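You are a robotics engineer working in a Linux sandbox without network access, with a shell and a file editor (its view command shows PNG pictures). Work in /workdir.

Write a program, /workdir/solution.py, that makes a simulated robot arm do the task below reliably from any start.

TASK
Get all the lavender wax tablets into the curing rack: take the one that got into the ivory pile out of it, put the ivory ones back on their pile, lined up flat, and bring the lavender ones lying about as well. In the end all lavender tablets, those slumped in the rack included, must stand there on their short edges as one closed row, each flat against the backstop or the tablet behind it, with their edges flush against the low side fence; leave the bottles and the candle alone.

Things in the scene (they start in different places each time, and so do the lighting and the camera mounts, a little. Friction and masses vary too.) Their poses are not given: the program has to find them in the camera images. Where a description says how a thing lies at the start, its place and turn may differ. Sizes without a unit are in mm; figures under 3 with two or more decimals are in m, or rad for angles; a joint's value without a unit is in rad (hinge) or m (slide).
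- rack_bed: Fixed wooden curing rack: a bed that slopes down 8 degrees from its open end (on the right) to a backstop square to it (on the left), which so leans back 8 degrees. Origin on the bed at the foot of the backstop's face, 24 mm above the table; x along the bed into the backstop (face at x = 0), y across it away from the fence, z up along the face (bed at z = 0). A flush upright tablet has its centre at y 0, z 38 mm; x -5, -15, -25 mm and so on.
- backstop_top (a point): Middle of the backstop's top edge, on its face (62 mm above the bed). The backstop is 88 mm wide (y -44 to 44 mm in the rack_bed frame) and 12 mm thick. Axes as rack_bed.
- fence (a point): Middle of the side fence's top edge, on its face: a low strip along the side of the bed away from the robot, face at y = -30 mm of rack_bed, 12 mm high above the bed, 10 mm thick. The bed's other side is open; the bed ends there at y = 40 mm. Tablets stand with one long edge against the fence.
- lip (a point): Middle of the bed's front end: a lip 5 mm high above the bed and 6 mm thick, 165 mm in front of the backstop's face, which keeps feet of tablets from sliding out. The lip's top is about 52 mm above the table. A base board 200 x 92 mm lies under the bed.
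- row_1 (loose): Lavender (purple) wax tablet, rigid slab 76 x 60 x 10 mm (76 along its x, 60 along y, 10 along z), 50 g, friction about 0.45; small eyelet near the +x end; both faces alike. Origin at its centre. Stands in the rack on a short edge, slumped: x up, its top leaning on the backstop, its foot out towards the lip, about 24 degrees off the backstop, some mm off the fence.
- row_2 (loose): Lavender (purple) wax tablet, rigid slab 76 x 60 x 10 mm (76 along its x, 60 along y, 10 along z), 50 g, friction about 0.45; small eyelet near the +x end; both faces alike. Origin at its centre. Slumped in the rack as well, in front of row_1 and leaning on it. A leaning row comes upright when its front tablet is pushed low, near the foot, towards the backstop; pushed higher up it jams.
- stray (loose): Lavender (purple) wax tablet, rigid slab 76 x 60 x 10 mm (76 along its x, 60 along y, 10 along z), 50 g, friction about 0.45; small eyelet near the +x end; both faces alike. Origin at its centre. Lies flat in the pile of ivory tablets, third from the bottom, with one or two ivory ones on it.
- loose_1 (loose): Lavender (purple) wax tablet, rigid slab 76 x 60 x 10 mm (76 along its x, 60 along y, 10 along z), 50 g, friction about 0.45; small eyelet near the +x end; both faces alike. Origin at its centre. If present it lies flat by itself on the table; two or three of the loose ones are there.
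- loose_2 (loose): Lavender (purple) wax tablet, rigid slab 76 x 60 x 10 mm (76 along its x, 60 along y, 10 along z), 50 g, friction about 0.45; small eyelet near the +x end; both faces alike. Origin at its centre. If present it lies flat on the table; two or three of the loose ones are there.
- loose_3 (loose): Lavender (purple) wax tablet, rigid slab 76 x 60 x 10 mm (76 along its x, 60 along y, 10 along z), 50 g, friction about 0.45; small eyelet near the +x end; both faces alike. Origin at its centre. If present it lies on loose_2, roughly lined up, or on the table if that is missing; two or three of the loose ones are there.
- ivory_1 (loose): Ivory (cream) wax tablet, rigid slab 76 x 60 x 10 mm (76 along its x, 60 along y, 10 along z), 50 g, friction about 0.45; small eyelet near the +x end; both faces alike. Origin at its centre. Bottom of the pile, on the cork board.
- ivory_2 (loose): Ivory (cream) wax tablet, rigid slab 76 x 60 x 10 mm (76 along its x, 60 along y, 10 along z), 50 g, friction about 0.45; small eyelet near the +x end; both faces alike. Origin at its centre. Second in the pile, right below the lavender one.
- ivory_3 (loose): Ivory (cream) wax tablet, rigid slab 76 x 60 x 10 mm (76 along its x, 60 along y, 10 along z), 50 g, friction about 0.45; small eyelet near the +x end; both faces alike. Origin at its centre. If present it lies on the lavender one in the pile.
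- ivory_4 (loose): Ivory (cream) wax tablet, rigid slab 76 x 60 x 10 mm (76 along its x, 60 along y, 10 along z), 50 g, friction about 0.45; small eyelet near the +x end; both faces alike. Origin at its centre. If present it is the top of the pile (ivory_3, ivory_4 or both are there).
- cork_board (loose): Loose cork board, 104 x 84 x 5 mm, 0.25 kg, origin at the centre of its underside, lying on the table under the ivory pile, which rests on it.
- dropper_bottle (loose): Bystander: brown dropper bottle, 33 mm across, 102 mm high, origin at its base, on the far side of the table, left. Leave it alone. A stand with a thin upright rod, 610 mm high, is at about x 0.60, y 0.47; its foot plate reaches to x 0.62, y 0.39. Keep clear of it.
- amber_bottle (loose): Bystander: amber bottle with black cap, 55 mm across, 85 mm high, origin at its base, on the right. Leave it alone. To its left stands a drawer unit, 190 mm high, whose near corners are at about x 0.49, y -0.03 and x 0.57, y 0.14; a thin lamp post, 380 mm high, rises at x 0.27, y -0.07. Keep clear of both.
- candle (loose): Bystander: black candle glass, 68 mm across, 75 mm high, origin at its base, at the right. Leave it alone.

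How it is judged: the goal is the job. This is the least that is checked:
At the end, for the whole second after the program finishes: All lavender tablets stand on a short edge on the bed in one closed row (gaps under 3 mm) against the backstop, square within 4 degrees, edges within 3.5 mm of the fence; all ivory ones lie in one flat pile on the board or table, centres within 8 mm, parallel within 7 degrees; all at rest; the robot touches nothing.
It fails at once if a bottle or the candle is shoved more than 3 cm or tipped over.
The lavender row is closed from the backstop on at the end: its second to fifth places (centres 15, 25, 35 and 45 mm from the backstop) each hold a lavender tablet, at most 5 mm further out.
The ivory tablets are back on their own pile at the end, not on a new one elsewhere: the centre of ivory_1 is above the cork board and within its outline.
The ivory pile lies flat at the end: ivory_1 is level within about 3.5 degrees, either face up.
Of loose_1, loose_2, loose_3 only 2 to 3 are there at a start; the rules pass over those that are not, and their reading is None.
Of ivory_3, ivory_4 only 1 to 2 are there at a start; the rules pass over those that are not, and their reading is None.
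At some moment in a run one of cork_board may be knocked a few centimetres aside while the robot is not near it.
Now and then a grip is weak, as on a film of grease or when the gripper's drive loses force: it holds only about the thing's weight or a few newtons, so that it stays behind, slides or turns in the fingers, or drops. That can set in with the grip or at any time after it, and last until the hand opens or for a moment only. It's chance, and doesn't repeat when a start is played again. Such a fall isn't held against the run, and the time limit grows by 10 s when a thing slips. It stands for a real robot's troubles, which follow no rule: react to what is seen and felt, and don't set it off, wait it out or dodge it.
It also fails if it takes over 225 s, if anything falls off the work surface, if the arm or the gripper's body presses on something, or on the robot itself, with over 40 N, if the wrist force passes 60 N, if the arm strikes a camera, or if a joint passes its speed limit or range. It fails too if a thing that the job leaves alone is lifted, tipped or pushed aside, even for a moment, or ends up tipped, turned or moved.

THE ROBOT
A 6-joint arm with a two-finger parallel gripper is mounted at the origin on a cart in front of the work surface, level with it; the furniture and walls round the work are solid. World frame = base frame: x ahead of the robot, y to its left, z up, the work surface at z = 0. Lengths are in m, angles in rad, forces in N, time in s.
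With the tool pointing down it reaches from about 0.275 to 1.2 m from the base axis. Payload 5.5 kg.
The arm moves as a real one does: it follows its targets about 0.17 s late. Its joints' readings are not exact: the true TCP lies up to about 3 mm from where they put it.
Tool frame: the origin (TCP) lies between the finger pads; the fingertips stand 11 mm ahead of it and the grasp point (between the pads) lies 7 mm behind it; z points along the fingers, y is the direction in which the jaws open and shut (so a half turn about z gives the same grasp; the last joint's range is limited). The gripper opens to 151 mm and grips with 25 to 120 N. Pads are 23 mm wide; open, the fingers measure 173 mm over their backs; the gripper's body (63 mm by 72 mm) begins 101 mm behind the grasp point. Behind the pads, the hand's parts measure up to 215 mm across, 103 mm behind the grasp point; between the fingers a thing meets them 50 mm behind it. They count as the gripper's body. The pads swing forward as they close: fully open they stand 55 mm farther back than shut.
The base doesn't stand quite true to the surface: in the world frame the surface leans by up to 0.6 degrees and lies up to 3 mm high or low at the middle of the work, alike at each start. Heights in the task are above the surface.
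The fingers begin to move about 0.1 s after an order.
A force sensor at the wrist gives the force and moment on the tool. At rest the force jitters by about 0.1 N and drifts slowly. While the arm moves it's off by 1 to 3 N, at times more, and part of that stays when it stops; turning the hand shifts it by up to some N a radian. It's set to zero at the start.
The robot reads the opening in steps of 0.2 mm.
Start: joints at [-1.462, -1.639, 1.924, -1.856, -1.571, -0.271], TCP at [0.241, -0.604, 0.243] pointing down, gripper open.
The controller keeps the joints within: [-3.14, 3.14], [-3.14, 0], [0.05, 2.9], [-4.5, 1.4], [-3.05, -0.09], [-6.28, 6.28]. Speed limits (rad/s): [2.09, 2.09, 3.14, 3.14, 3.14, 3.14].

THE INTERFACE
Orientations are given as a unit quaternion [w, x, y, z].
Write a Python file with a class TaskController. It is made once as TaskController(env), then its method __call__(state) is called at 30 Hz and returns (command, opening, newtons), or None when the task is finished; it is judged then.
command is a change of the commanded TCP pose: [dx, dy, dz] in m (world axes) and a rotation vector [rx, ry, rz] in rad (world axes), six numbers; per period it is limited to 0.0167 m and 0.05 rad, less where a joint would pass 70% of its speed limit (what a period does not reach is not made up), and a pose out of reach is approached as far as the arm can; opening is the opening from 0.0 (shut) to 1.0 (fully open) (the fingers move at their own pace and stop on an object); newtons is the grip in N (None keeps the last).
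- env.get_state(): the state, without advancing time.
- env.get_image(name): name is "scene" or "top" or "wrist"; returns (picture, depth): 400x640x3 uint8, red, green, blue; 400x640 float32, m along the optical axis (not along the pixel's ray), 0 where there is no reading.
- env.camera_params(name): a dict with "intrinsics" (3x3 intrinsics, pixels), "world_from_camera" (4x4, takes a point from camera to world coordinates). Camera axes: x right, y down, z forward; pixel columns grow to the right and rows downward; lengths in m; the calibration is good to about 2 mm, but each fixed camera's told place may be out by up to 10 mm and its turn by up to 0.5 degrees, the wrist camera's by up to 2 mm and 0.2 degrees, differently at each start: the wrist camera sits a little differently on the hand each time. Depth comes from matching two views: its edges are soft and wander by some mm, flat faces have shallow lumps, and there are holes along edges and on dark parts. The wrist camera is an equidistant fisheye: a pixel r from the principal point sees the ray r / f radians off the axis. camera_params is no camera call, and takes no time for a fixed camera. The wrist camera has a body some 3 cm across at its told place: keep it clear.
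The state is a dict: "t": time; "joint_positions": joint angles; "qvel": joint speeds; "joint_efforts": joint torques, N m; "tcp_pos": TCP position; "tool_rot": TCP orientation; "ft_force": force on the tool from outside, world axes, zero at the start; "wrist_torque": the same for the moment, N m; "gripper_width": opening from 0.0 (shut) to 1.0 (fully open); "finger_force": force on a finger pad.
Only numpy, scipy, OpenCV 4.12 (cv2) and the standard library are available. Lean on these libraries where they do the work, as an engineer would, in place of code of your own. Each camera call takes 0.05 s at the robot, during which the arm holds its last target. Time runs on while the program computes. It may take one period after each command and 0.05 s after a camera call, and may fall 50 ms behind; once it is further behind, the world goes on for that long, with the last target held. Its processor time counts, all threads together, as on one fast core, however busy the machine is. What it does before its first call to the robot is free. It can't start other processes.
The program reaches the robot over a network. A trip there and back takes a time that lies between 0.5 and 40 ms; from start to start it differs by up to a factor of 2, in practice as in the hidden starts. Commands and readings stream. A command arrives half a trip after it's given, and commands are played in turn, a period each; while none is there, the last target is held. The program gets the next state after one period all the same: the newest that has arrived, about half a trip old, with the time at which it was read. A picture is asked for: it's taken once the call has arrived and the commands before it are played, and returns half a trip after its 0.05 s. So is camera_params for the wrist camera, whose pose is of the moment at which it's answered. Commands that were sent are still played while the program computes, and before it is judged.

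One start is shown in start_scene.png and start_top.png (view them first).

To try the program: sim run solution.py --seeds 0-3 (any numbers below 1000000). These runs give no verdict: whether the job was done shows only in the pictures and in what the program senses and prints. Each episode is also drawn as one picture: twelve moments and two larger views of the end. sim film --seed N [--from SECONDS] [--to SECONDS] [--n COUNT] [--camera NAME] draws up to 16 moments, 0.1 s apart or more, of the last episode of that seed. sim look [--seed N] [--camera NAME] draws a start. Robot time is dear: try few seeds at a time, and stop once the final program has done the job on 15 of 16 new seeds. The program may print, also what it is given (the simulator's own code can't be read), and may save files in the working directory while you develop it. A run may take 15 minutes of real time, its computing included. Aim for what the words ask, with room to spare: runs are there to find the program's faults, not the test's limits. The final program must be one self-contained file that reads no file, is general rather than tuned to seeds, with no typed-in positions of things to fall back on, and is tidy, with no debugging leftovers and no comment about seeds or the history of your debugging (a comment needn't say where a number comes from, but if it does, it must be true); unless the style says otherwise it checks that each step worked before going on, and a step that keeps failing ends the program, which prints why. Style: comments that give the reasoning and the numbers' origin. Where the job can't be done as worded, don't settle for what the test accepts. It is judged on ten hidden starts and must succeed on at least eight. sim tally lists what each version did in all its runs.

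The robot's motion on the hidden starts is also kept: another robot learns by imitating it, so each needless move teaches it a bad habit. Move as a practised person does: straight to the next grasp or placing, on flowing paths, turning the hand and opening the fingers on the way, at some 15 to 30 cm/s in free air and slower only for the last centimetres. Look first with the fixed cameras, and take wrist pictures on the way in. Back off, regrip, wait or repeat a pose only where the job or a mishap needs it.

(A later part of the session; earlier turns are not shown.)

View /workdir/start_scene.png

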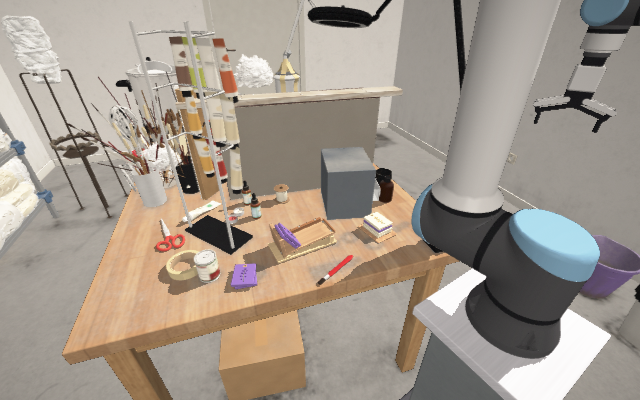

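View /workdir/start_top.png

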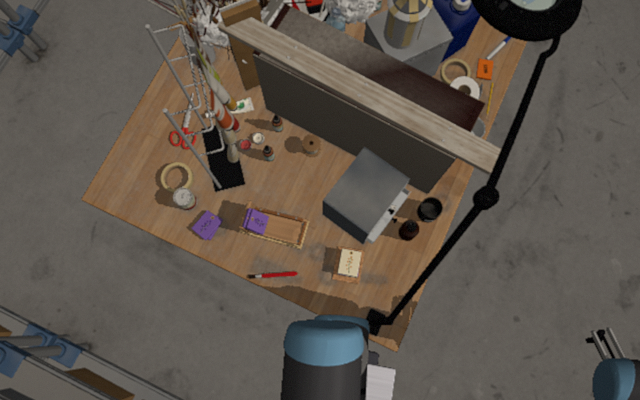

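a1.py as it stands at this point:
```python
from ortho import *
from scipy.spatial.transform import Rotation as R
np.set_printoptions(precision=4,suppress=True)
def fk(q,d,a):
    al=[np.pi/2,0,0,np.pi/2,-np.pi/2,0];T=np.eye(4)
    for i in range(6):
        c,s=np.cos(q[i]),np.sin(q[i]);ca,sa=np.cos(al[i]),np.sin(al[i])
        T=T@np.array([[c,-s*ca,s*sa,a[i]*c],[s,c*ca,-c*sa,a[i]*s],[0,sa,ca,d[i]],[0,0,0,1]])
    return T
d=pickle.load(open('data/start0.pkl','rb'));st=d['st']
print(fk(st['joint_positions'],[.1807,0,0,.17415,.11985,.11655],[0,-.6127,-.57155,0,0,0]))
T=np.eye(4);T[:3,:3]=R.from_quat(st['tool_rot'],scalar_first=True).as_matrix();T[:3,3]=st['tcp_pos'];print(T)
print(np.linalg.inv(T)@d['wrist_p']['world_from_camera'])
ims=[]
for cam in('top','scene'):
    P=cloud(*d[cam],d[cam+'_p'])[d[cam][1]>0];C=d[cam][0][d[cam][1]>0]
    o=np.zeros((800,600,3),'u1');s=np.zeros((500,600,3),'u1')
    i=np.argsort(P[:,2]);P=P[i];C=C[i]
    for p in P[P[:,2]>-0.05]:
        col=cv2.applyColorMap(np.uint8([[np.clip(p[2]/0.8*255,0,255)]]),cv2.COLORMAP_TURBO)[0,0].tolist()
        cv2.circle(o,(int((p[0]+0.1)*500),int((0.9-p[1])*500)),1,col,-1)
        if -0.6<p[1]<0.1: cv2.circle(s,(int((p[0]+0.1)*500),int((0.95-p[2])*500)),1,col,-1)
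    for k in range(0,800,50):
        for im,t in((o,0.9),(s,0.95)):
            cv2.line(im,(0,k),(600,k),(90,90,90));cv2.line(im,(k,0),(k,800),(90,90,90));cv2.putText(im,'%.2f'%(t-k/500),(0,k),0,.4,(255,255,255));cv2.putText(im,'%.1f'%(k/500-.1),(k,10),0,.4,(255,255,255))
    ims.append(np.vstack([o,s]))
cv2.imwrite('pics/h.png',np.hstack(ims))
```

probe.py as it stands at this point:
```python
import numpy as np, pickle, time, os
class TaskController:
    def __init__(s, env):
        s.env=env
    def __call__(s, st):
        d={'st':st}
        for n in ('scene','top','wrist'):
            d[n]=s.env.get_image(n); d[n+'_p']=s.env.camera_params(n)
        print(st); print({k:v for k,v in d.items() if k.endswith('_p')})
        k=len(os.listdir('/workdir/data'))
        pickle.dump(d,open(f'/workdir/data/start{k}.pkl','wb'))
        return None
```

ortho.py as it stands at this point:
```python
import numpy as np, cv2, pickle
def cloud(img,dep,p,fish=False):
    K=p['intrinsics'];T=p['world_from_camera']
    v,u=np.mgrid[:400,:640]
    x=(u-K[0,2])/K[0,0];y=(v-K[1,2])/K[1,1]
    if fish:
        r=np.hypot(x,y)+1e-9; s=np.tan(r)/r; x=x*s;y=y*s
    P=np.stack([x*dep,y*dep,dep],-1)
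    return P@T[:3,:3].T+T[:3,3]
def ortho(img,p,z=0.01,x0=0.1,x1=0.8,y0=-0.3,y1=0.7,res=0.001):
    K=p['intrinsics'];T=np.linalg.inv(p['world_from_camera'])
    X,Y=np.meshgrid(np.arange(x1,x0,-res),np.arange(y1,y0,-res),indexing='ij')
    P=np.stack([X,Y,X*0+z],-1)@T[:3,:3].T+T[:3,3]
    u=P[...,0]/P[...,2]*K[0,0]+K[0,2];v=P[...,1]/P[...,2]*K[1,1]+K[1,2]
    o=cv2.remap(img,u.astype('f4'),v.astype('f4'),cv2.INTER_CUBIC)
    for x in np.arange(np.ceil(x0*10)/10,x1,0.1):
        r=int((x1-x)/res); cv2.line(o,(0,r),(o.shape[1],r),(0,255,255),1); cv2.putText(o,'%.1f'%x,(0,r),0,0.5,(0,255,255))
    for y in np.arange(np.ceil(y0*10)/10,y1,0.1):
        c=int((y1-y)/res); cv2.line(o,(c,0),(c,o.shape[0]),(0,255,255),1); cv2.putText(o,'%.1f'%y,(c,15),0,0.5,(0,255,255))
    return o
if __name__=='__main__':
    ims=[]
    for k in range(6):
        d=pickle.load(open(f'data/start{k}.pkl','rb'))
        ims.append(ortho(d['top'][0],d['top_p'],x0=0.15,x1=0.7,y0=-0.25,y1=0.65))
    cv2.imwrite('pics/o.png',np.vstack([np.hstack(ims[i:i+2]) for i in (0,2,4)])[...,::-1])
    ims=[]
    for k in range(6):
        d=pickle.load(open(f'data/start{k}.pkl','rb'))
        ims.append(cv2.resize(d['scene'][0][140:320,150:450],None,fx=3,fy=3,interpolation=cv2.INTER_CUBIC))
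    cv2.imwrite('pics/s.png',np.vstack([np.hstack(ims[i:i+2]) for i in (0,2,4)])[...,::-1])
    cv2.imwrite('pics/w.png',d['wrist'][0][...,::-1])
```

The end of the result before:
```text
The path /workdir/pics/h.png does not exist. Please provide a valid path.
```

```bash
cd /workdir; kill -- -$(cat /tmp/bash_jobs.1000/873ae4f4f60d/pid); python3 - <<'E'
s=open('a1.py').read()
s=s.replace("col=cv2.applyColorMap(np.uint8([[np.clip(p[2]/0.8*255,0,255)]]),cv2.COLORMAP_TURBO)[0,0].tolist()","col=LUT[int(min(max(p[2]/0.8*255,0),255))]").replace("ims=[]","ims=[];LUT=cv2.applyColorMap(np.arange(256,dtype='u1')[None],cv2.COLORMAP_TURBO)[0].tolist()").replace("P[P[:,2]>-0.05]","P[(P[:,2]>-0.05)&(abs(P).max(1)<1.2)]")
open('a1.py','w').write(s)
E
timeout 100 python3 a1.py
```

View /workdir/pics/h.png

```text
[[ 0.9287  0.3707  0.     -0.2412]
 [ 0.3707 -0.9287 -0.      0.6041]
 [ 0.      0.     -1.      0.5145]
 [ 0.      0.      0.      1.    ]]
[[ 0.3707 -0.9287 -0.      0.241 ]
 [-0.9287 -0.3707  0.     -0.6037]
 [-0.      0.     -1.      0.243 ]
 [ 0.      0.      0.      1.    ]]
[[-0.0008 -0.9515 -0.3076  0.0811]
 [ 1.     -0.0008 -0.0001  0.0087]
 [-0.0001 -0.3076  0.9515 -0.2114]
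 [ 0.      0.      0.      1.    ]]
```

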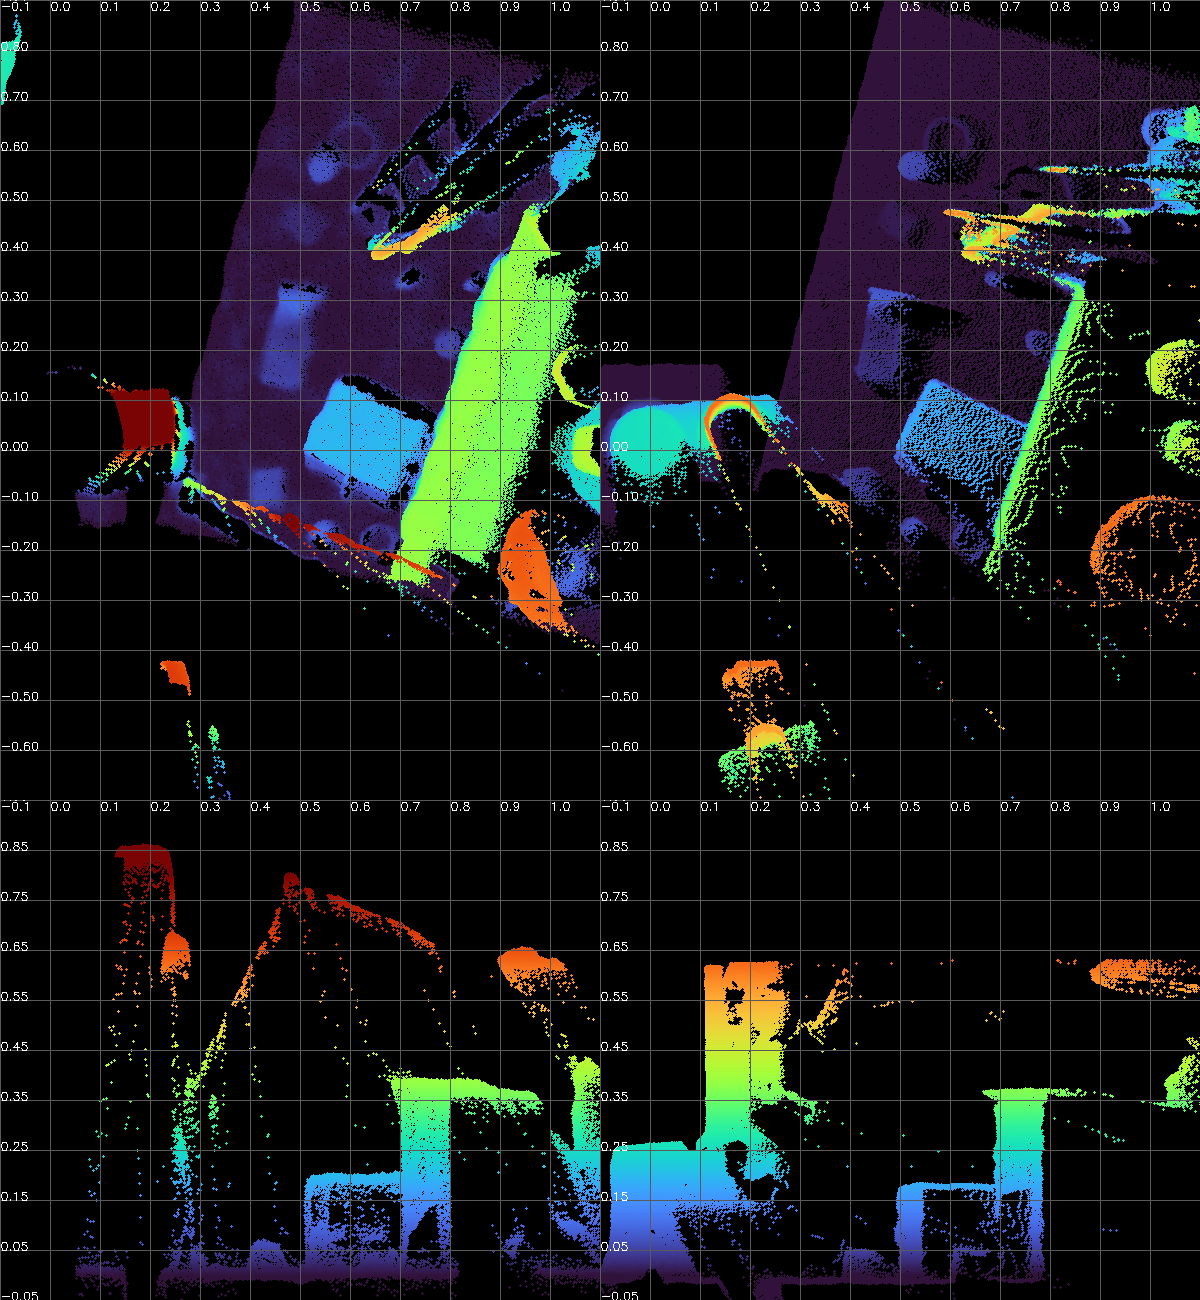

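```bash
cd /workdir; sed -i '/print(st)/d' probe.py; sim run probe.py --seeds 6-29 | tail -1; sim look --seed 0 --camera foo; sim look --seed 0; ls pics; python3 - <<'E'
from ortho import *
ims=[]
for k in range(6,30):
    d=pickle.load(open(f'data/start{k}.pkl','rb'))
    ims.append(ortho(d['top'][0],d['top_p'],x0=0.25,x1=0.75,y0=-0.25,y1=0.65,res=0.002))
cv2.imwrite('pics/o.png',np.vstack([np.hstack(ims[i:i+4]) for i in range(0,24,4)])[...,::-1])
E
```

View /workdir/pics/o.png

```text
24 run
picture: /workdir/pics/look_2.png
h.png
look_2.png
o.png
s.png
w.png
refused: cameras: scene, top, wrist
```

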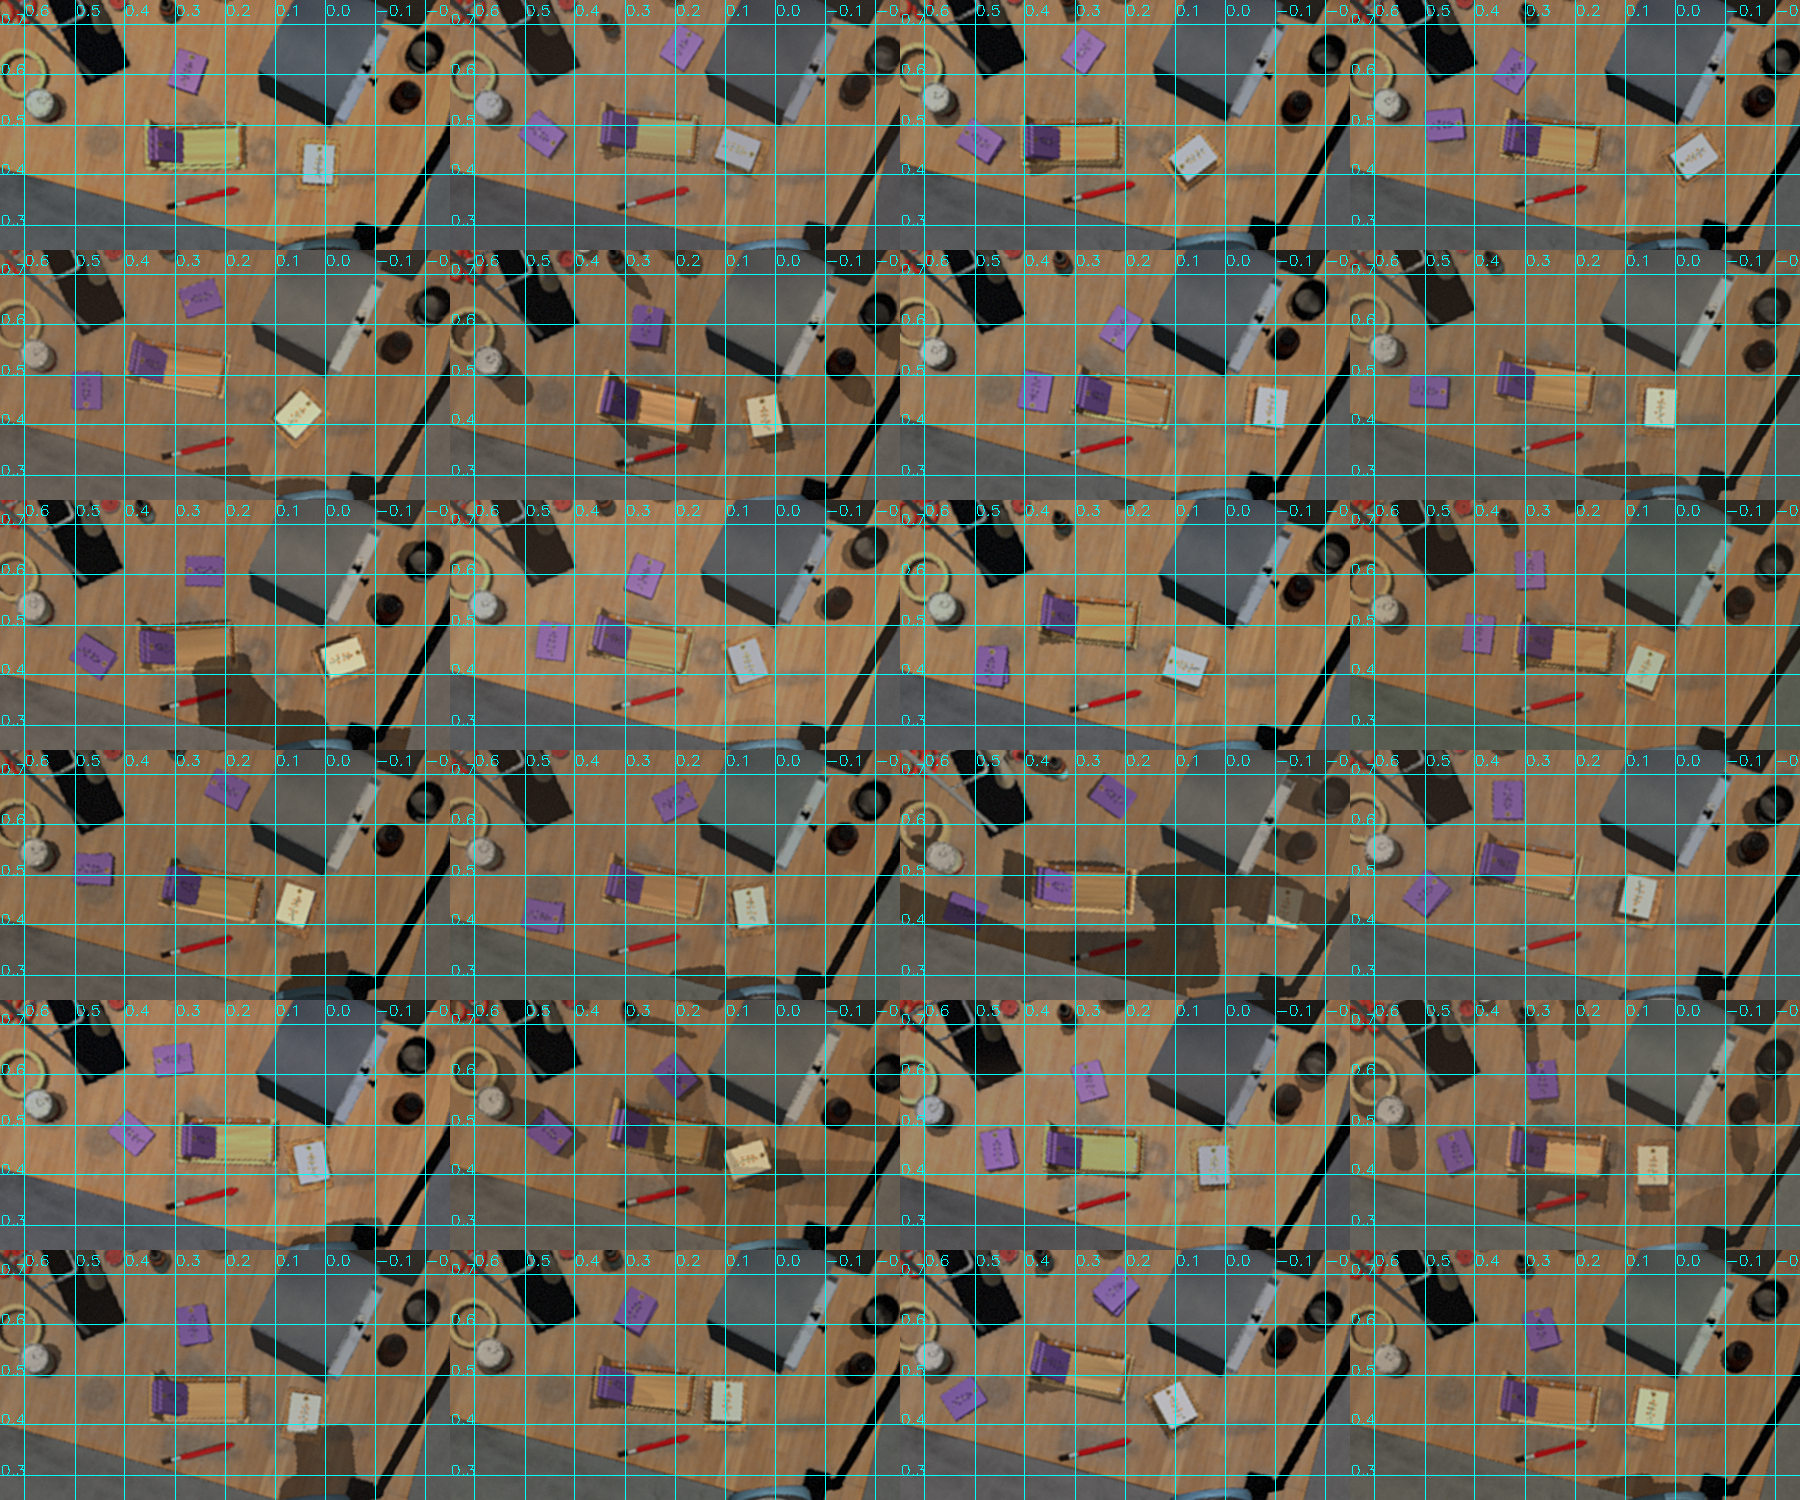

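```bash
cd /workdir; cat > kin.py <<'E'
import numpy as np
from scipy.spatial.transform import Rotation as Rot
D1,A2,A3,D4,D5,D6=0.181,0.613,0.571,0.174,0.12,0.3885
def pose(R,p):
    T=np.eye(4);T[:3,:3]=R;T[:3,3]=p;return T
def arm(q):
    """points: shoulder, elbow, wrist1(in plane), w2, w3; lat; tool pose"""
    c,s=np.cos(q[0]),np.sin(q[0]); r=np.array([c,s,0]);l=np.array([-s,c,0]);z=np.array([0,0,1.])
    d=lambda a:np.cos(a)*r-np.sin(a)*z
    sh=D1*z;el=sh+A2*d(q[1]);w1=el+A3*d(q[1]+q[2]);w2=w1+D4*l
    a=q[1]+q[2]+q[3]; e=d(a+np.pi/2); w3=w2+D5*e
    u=d(a); tz=np.cos(q[4])*l+np.sin(q[4])*u
    n=np.cross(e,tz)
    tx=np.cos(q[5])*e+np.sin(q[5])*np.cross(tz,e)
    return sh,el,w1,w2,w3,l,e,pose(np.c_[tx,np.cross(tz,tx),tz],w3+D6*tz)
def ik(T):
    tz=T[:3,2];w3=T[:3,3]-D6*tz
    q1=np.arctan2(w3[1],w3[0])-np.arcsin(D4/np.hypot(*w3[:2]))
    c,s=np.cos(q1),np.sin(q1); r=np.array([c,s,0]);l=np.array([-s,c,0])
    q5=-np.arccos(tz@l); u=(tz-np.cos(q5)*l)/np.sin(q5); a=np.arctan2(-u[2],u@r)
    e=np.cos(a+np.pi/2)*r-np.sin(a+np.pi/2)*np.array([0,0,1.])
    w=w3-D5*e; x=w@r;y=w[2]-D1
    q3=np.arccos((x*x+y*y-A2**2-A3**2)/(2*A2*A3))
    q2=-np.arctan2(y,x)-np.arctan2(A3*np.sin(q3),A2+A3*np.cos(q3))
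    q4=(a-q2-q3+4.6)%(2*np.pi)-4.6
    q6=np.arctan2(T[:3,0]@np.cross(tz,e),T[:3,0]@e)
    return np.array([q1,q2,q3,q4,q5,q6])
def caps(q):
    sh,el,w1,w2,w3,l,e,T=arm(q);tz=T[:3,2]
    return [(sh+.176*l,el+.176*l,.06),(el+.039*l,w1+.039*l,.043),(w1+.009*l,w1+.169*l,.046),(w2-.03*e,w2+.13*e,.046),(w3-.01*tz,w3+.12*tz,.046),(w3+.12*tz,w3+.28*tz,.04)]
def clear(q,pts):
    o=[]
    for a,b,r in caps(q):
        t=np.clip((pts-a)@(b-a)/((b-a)@(b-a)),0,1); o.append(np.linalg.norm(pts-a-t[:,None]*(b-a),axis=1).min()-r)
    return min(o)
def tool(p,lean_az,tilt):
    """hand leans toward lean_az; tool x (camera side) toward lean_az"""
    h=np.array([np.cos(lean_az),np.sin(lean_az),0]);z=np.array([0,0,1.])
    tz=-(np.cos(tilt)*z+np.sin(tilt)*h);tx=np.cos(tilt)*h-np.sin(tilt)*z
    return pose(np.c_[tx,np.cross(tz,tx),tz],p)
post=np.linspace([.27,-.07,0],[.27,-.07,.375],40);larm=np.linspace([.27,-.07,.37],[.48,-.15,.78],50)
if __name__=='__main__':
    np.set_printoptions(precision=4,suppress=True)
    q=np.array([-1.46200479,-1.63870247,1.92420926,-1.85629824,-1.57079982,-0.27101254]);T=arm(q)[-1];print(T,ik(T))
    for x,y in((.44,.22),(.44,.26),(.46,.3),(.5,.33)):
      for az in(-90,-102):
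        print(x,y,az,[(t,round(1e3*clear(ik(tool([x,y,.08],np.radians(az),np.radians(t))),post)-8),round(1e3*clear(ik(tool([x,y,.08],np.radians(az),np.radians(t))),larm)-8)) for t in(0,10,20,25,30,40)])
    for y in(-.12,-.08,-.04,0,.04,.08,.12):
      for az in(0,45,90,135,180,-90):
        print(y,az,[(t,round(1e3*clear(ik(tool([.43,y,.037],np.radians(az),np.radians(t))),post)-8),round(1e3*clear(ik(tool([.43,y,.037],np.radians(az),np.radians(t))),larm)-8)) for t in(0,10,20,30)])
E
timeout 100 python3 kin.py; timeout 100 python3 - <<'E'
from ortho import *
import numpy as np
for k in range(0,30,5):
    d=pickle.load(open(f'data/start{k}.pkl','rb'))
    P=cloud(*d['top'],d['top_p']);m=(d['top'][1]>0)&(d['top'][0].max(2)<45)&(P[...,0]>.25)&(P[...,0]<.52)&(P[...,1]<-.05)&(P[...,1]>-.2)&(P[...,2]>.2)
    P=P[m];print([ (np.round(np.median(P[abs(P[:,2]-z)<.02],0),3).tolist()) for z in(.3,.4,.5,.6,.7,.78) if (abs(P[:,2]-z)<.02).any()])
E
```

```text
[[ 0.3707 -0.9287 -0.      0.241 ]
 [-0.9287 -0.3707  0.     -0.6037]
 [-0.      0.     -1.      0.2433]
 [ 0.      0.      0.      1.    ]] [-1.462  -1.6387  1.9242 -1.8563 -1.5708 -0.271 ]
0.44 0.22 -90 [(0, 108, 79), (10, 63, 27), (20, 30, -14), (25, 19, -25), (30, 11, -29), (40, -4, -48)]
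0.44 0.22 -102 [(0, 108, 79), (10, 56, 27), (20, 21, 1), (25, 13, 2), (30, 10, 5), (40, -4, -3)]
0.44 0.26 -90 [(0, 138, 113), (10, 85, 56), (20, 40, 7), (25, 21, -14), (30, 6, -30), (40, -13, -44)]
0.44 0.26 -102 [(0, 138, 113), (10, 78, 55), (20, 28, 12), (25, 11, 1), (30, 2, -1), (40, -2, 0)]
0.46 0.3 -90 [(0, 179, 156), (10, 122, 95), (20, 69, 39), (25, 44, 14), (30, 22, -9), (40, -10, -41)]
0.46 0.3 -102 [(0, 179, 156), (10, 114, 92), (20, 52, 35), (25, 24, 10), (30, -2, -9), (40, -26, -24)]
0.5 0.33 -90 [(0, 219, 184), (10, 167, 137), (20, 113, 82), (25, 88, 58), (30, 66, 37), (40, 32, 11)]
0.5 0.33 -102 [(0, 219, 184), (10, 159, 133), (20, 93, 72), (25, 62, 44), (30, 32, 19), (40, -21, -24)]
-0.12 0 [(0, 8, -48), (10, 63, 1), (20, 105, -6), (30, 139, -21)]
-0.12 45 [(0, 8, -48), (10, 25, -26), (20, 47, -50), (30, 75, -14)]
-0.12 90 [(0, 8, -48), (10, -19, -44), (20, -43, -44), (30, -41, -36)]
-0.12 135 [(0, 8, -48), (10, -18, -16), (20, 22, 14), (30, 24, 33)]
-0.12 180 [(0, 8, -48), (10, -19, -33), (20, -38, -41), (30, -4, -3)]
-0.12 -90 [(0, 8, -48), (10, 31, -36), (20, 66, 6), (30, 115, 68)]
-0.08 0 [(0, 0, -44), (10, 51, -12), (20, 96, -29), (30, 133, -43)]
-0.08 45 [(0, 0, -44), (10, 19, -36), (20, 50, -26), (30, 85, 10)]
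-0.08 90 [(0, 0, -44), (10, -18, -34), (20, -39, -43), (30, -12, -12)]
-0.08 135 [(0, 0, -44), (10, -5, -2), (20, 42, 42), (30, 53, 69)]
-0.08 180 [(0, 0, -44), (10, -3, -10), (20, -29, -51), (30, -44, -24)]
-0.08 -90 [(0, 0, -44), (10, 24, -36), (20, 44, -24), (30, 83, 34)]
-0.04 0 [(0, -3, -32), (10, 44, -35), (20, 91, -46), (30, 130, -36)]
-0.04 45 [(0, -3, -32), (10, 18, -40), (20, 59, 0), (30, 101, 35)]
-0.04 90 [(0, -3, -32), (10, -17, -31), (20, -22, -26), (30, 19, 19)]
-0.04 135 [(0, -3, -32), (10, 3, 5), (20, 44, 44), (30, 77, 87)]
-0.04 180 [(0, -3, -32), (10, 12, 14), (20, -8, -20), (30, -24, -17)]
-0.04 -90 [(0, -3, -32), (10, 11, -50), (20, 30, -32), (30, 56, 1)]
0 0 [(0, -3, -26), (10, 41, -40), (20, 91, -25), (30, 132, -13)]
0 45 [(0, -3, -26), (10, 20, -38), (20, 71, 27), (30, 119, 61)]
0 90 [(0, -3, -26), (10, -14, -31), (20, 6, 3), (30, 51, 51)]
0 135 [(0, -3, -26), (10, 4, 7), (20, 38, 38), (30, 68, 76)]
0 180 [(0, -3, -26), (10, 22, 24), (20, 24, 19), (30, 15, 15)]
0 -90 [(0, -3, -26), (10, 4, -37), (20, 17, -40), (30, 34, -23)]
0.04 0 [(0, -3, -25), (10, 42, -25), (20, 97, 0), (30, 137, 11)]
0.04 45 [(0, -3, -25), (10, 30, -14), (20, 91, 53), (30, 141, 86)]
0.04 90 [(0, -3, -25), (10, 1, -12), (20, 38, 34), (30, 86, 85)]
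0.04 135 [(0, -3, -25), (10, 1, 4), (20, 34, 33), (30, 65, 72)]
0.04 180 [(0, -3, -25), (10, 24, 26), (20, 61, 59), (30, 54, 54)]
0.04 -90 [(0, -3, -25), (10, 0, -28), (20, 4, -49), (30, 22, -21)]
0.08 0 [(0, -1, -22), (10, 49, -6), (20, 108, 25), (30, 146, 35)]
0.08 45 [(0, -1, -22), (10, 49, 16), (20, 115, 80), (30, 163, 112)]
0.08 90 [(0, -1, -22), (10, 26, 15), (20, 71, 67), (30, 123, 122)]
0.08 135 [(0, -1, -22), (10, 8, 10), (20, 40, 40), (30, 73, 78)]
0.08 180 [(0, -1, -22), (10, 20, 21), (20, 84, 84), (30, 95, 95)]
0.08 -90 [(0, -1, -22), (10, -1, -24), (20, -4, -37), (30, 2, -38)]
0.12 0 [(0, 14, -2), (10, 65, 21), (20, 122, 51), (30, 158, 60)]
0.12 45 [(0, 14, -2), (10, 74, 48), (20, 142, 107), (30, 187, 137)]
0.12 90 [(0, 14, -2), (10, 55, 46), (20, 106, 102), (30, 161, 159)]
0.12 135 [(0, 14, -2), (10, 27, 28), (20, 57, 57), (30, 92, 95)]
0.12 180 [(0, 14, -2), (10, 17, 19), (20, 71, 71), (30, 131, 136)]
0.12 -90 [(0, 14, -2), (10, -3, -26), (20, -8, -31), (30, -13, -52)]
[[0.278, -0.062, 0.304], [0.3, -0.074, 0.393], [0.345, -0.097, 0.497], [0.397, -0.113, 0.6], [0.449, -0.133, 0.695], [0.484, -0.142, 0.793]]
[[0.308, -0.101, 0.319], [0.286, -0.074, 0.391], [0.332, -0.092, 0.482], [0.393, -0.115, 0.598], [0.445, -0.132, 0.701], [0.473, -0.141, 0.777]]
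[[0.271, -0.058, 0.295], [0.301, -0.08, 0.403], [0.346, -0.093, 0.495], [0.393, -0.117, 0.589], [0.443, -0.129, 0.692], [0.477, -0.141, 0.786]]
[[0.318, -0.094, 0.297], [0.287, -0.074, 0.397], [0.346, -0.092, 0.501], [0.404, -0.114, 0.607], [0.448, -0.133, 0.705], [0.482, -0.141, 0.789]]
[[0.277, -0.077, 0.303], [0.286, -0.089, 0.395], [0.426, -0.15, 0.614], [0.449, -0.142, 0.705], [0.477, -0.148, 0.795]]
[[0.296, -0.107, 0.304], [0.294, -0.085, 0.403], [0.342, -0.102, 0.5], [0.415, -0.126, 0.606], [0.448, -0.136, 0.705], [0.467, -0.137, 0.784]]
```

```bash
cd /workdir; mkdir -p ex; (sed '/^if __name__/,$d' kin.py; cat <<'E'
import pickle
class TaskController:
    def __init__(s,env):
        s.env=env;s.g=None;s.log=[];s.pics=[];s.op=1.;s.N=40;s.tag=''
    def __call__(s,st):
        s.st=st
        if s.g is None:
            s.T=pose(Rot.from_quat(st['tool_rot'],scalar_first=True).as_matrix(),st['tcp_pos']);s.g=s.run()
        s.log.append((dict(st),s.T.copy(),s.op,s.tag))
        T=next(s.g,None)
        if len(s.log)%60==0 or T is None: pickle.dump(s.log,open('/workdir/ex/log.pkl','wb'))
        if T is None: return None
        c=np.r_[T[:3,3]-s.T[:3,3],Rot.from_matrix(T[:3,:3]@s.T[:3,:3].T).as_rotvec()];s.T=T
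        return c,s.op,s.N
    def go(s,T,v=.25,w=.9):
        A=s.T.copy();rv=Rot.from_matrix(T[:3,:3]@A[:3,:3].T).as_rotvec();d=T[:3,3]-A[:3,3]
        n=int(30*1.5*max(np.linalg.norm(d)/v,np.linalg.norm(rv)/w,.3))
        for i in range(1,n+1):
            u=i/n;u=u*u*(3-2*u);yield pose(Rot.from_rotvec(rv*u).as_matrix()@A[:3,:3],A[:3,3]+d*u)
    def wait(s,t):
        for i in range(int(t*30)): yield s.T
    def snap(s,name):
        yield from s.wait(.5)
        t0=s.env.get_state()['t'];im=s.env.get_image('wrist');t1=s.env.get_state()['t'];p=s.env.camera_params('wrist');t2=s.env.get_state()['t']
        print(name,t0,t1,t2);pickle.dump((im,p,s.st),open(f'/workdir/ex/{name}.pkl','wb'))
    def probe(s,d,v,L,F):
        yield from s.wait(.4)
        f0=s.st['ft_force'].copy()
        for i in range(int(L/v*30)):
            T=s.T.copy();T[:3,3]+=np.array(d)*v/30;yield T
            if np.linalg.norm(s.st['ft_force']-f0)>F: print('contact',s.st['tcp_pos'],s.st['ft_force']-f0);return
        print('no contact')
E
) > base.py
(cat base.py; cat <<'E'
    def run(s):
        r=np.radians
        yield from s.go(tool([.15,-.36,.68],r(-68),0))
        yield from s.go(tool([.30,-.08,.72],r(-68),0))
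        yield from s.go(tool([.35,.2,.6],r(-90),0))
        yield from s.go(tool([.45,.28,.17],r(-90),r(12)));yield from s.snap('rack_hi')
        s.op=.55;s.tag='g55'
        yield from s.go(tool([.45,.27,.115],r(-90),r(18)));yield from s.snap('rack_lo')
        s.op=0;s.tag='g0';yield from s.wait(1.5);yield from s.snap('rack_closed')
        s.op=.6;s.tag='g60'
        yield from s.go(tool([.45,.3,.2],r(-90),r(10)))
        yield from s.go(tool([.46,.42,.09],r(-150),r(30)));yield from s.snap('loose')
        yield from s.go(tool([.45,.35,.2],r(-150),r(10)))
        yield from s.go(tool([.42,.07,.15],r(-165),r(10)));yield from s.snap('pile')
        s.op=0
        yield from s.go(tool([.42,.2,.2],r(-120),r(0)))
        yield from s.go(tool([.55,.27,.15],r(-90),r(0)))
        yield from s.go(tool([.535,.27,.025],r(-90),r(0)));s.tag='probe'
        yield from s.probe([0,0,-1],.01,.03,4)
        yield from s.wait(.6);s.tag=''
        yield from s.go(tool([.535,.27,.2],r(-90),r(0)))
        yield from s.go(tool([.38,.1,.55],r(-90),r(0)))
        yield from s.go(tool([.385,-.04,.56],r(-90),r(0)));yield from s.snap('lamp');s.tag='lamp'
        yield from s.probe([0,-1,0],.02,.1,5)
        yield from s.snap('lamp2')
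E
) > e1.py; sim run e1.py --seeds 1; python3 - <<'E'
import pickle,cv2,numpy as np
ims=[cv2.resize(pickle.load(open(f'/workdir/ex/{n}.pkl','rb'))[0][0],None,fx=1.5,fy=1.5) for n in('rack_hi','rack_lo','rack_closed','loose','pile','lamp')]
cv2.imwrite('/workdir/pics/w.png',np.vstack([np.hstack(ims[i:i+2]) for i in(0,2,4)])[...,::-1])
E
```

View /workdir/pics/w.png

```text
seed 1: stopped at 5.69 s: the arm or the gripper's body pressed on something with over 40 N (arm forearm on rack_l1_c0) (5.69 s)
  peaks (forces smoothed over 0.04 s; joint_speed as a share of its limit): {'wrist_N': 5.99, 'joint_speed': 0.34}
seed 1 drawn, picture: /workdir/pics/film_31_1.png
1 run
Traceback (most recent call last):
  File "<stdin>", line 2, in <module>
FileNotFoundError: [Errno 2] No such file or directory: '/workdir/ex/rack_hi.pkl'
```

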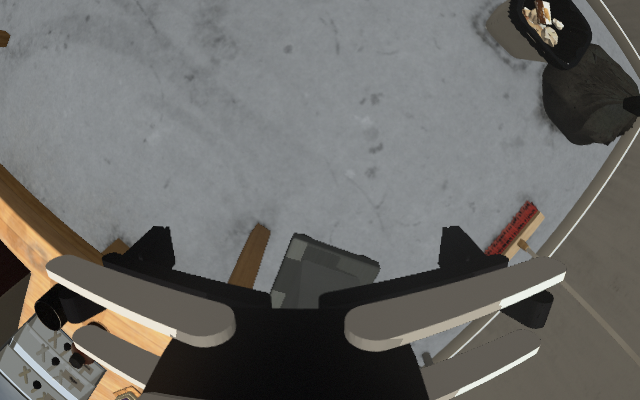

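View /workdir/pics/film_31_1.png

```bash
cd /workdir; timeout 60 python3 - <<'E'
import pickle,numpy as np
from kin import *
np.set_printoptions(precision=3,suppress=True)
L=pickle.load(open('ex/log.pkl','rb'));print(len(L))
st=L[-1][0];print(st['t'],st['tcp_pos'],st['joint_positions']);print(arm(st['joint_positions'])[:5])
r=np.radians
for p in([.15,-.36,.68],[.2,-.27,.69],[.25,-.18,.7],[.3,-.08,.72]): print(p,arm(ik(tool(p,r(-68),0)))[1:3])
E
```

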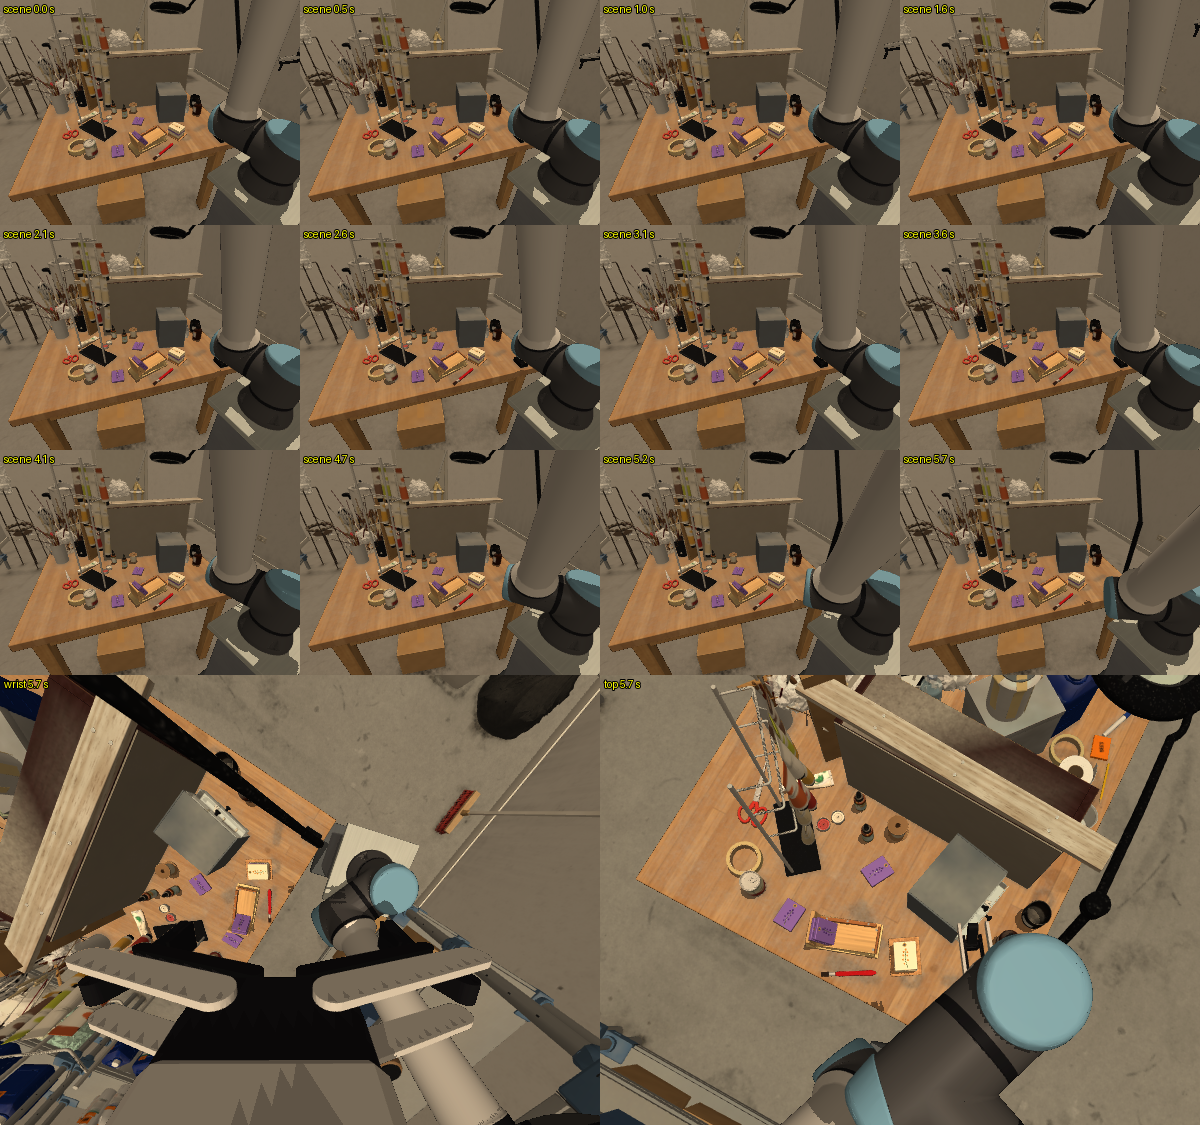

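```text
120
3.9667 [ 0.204 -0.26   0.694] [-1.459 -2.051  1.372 -0.892 -1.571 -0.272]
(array([0.   , 0.   , 0.181]), array([-0.032,  0.281,  0.725]), array([ 0.018, -0.16 ,  1.083]), array([ 0.191, -0.141,  1.083]), array([ 0.204, -0.26 ,  1.083]))
[0.15, -0.36, 0.68] (array([0.016, 0.241, 0.745]), array([-0.015, -0.229,  1.069]))
[0.2, -0.27, 0.69] (array([-0.026,  0.28 ,  0.726]), array([ 0.016, -0.167,  1.079]))
[0.25, -0.18, 0.7] (array([-0.101,  0.281,  0.716]), array([ 0.046, -0.126,  1.089]))
[0.3, -0.08, 0.72] (array([-0.187,  0.215,  0.724]), array([ 0.09 , -0.104,  1.108]))
```

```bash
cd /workdir; cat > a2.py <<'E'
from ortho import *
LUT=cv2.applyColorMap(np.arange(256,dtype='u1')[None],cv2.COLORMAP_TURBO)[0]
ims=[]
for ks in((0,),range(30)):
  o=np.zeros((900,900,3),'u1');PP=[]
  for k in ks:
    d=pickle.load(open(f'data/start{k}.pkl','rb'))
    for cam in('top','scene'):
      P=cloud(*d[cam],d[cam+'_p'])[d[cam][1]>0];PP.append(P[(abs(P[:,:2]).max(1)<1.1)&(P[:,2]>-.3)])
  P=np.vstack(PP);P=P[np.argsort(P[:,2])]
  o[((1.1-P[:,1])*400).astype(int),((P[:,0]+1.1)*400).astype(int)]=LUT[np.clip((P[:,2]+.3)/1.5*255,0,255).astype(int)]
  for k in range(40,900,80):
    cv2.line(o,(0,k),(900,k),(90,90,90));cv2.line(o,(k,0),(k,900),(90,90,90));cv2.putText(o,'%.1f'%(1.1-k/400),(0,k),0,.4,(255,255,255));cv2.putText(o,'%.1f'%(k/400-1.1),(k,10),0,.4,(255,255,255))
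  ims.append(o)
cv2.imwrite('pics/h.png',np.hstack(ims))
E
timeout 200 python3 a2.py; sim film --seed 1 --camera wrist --from 2 --to 5.6 --n 6
```

View /workdir/pics/h.png

```text
picture: /workdir/pics/part_0_1.png
```

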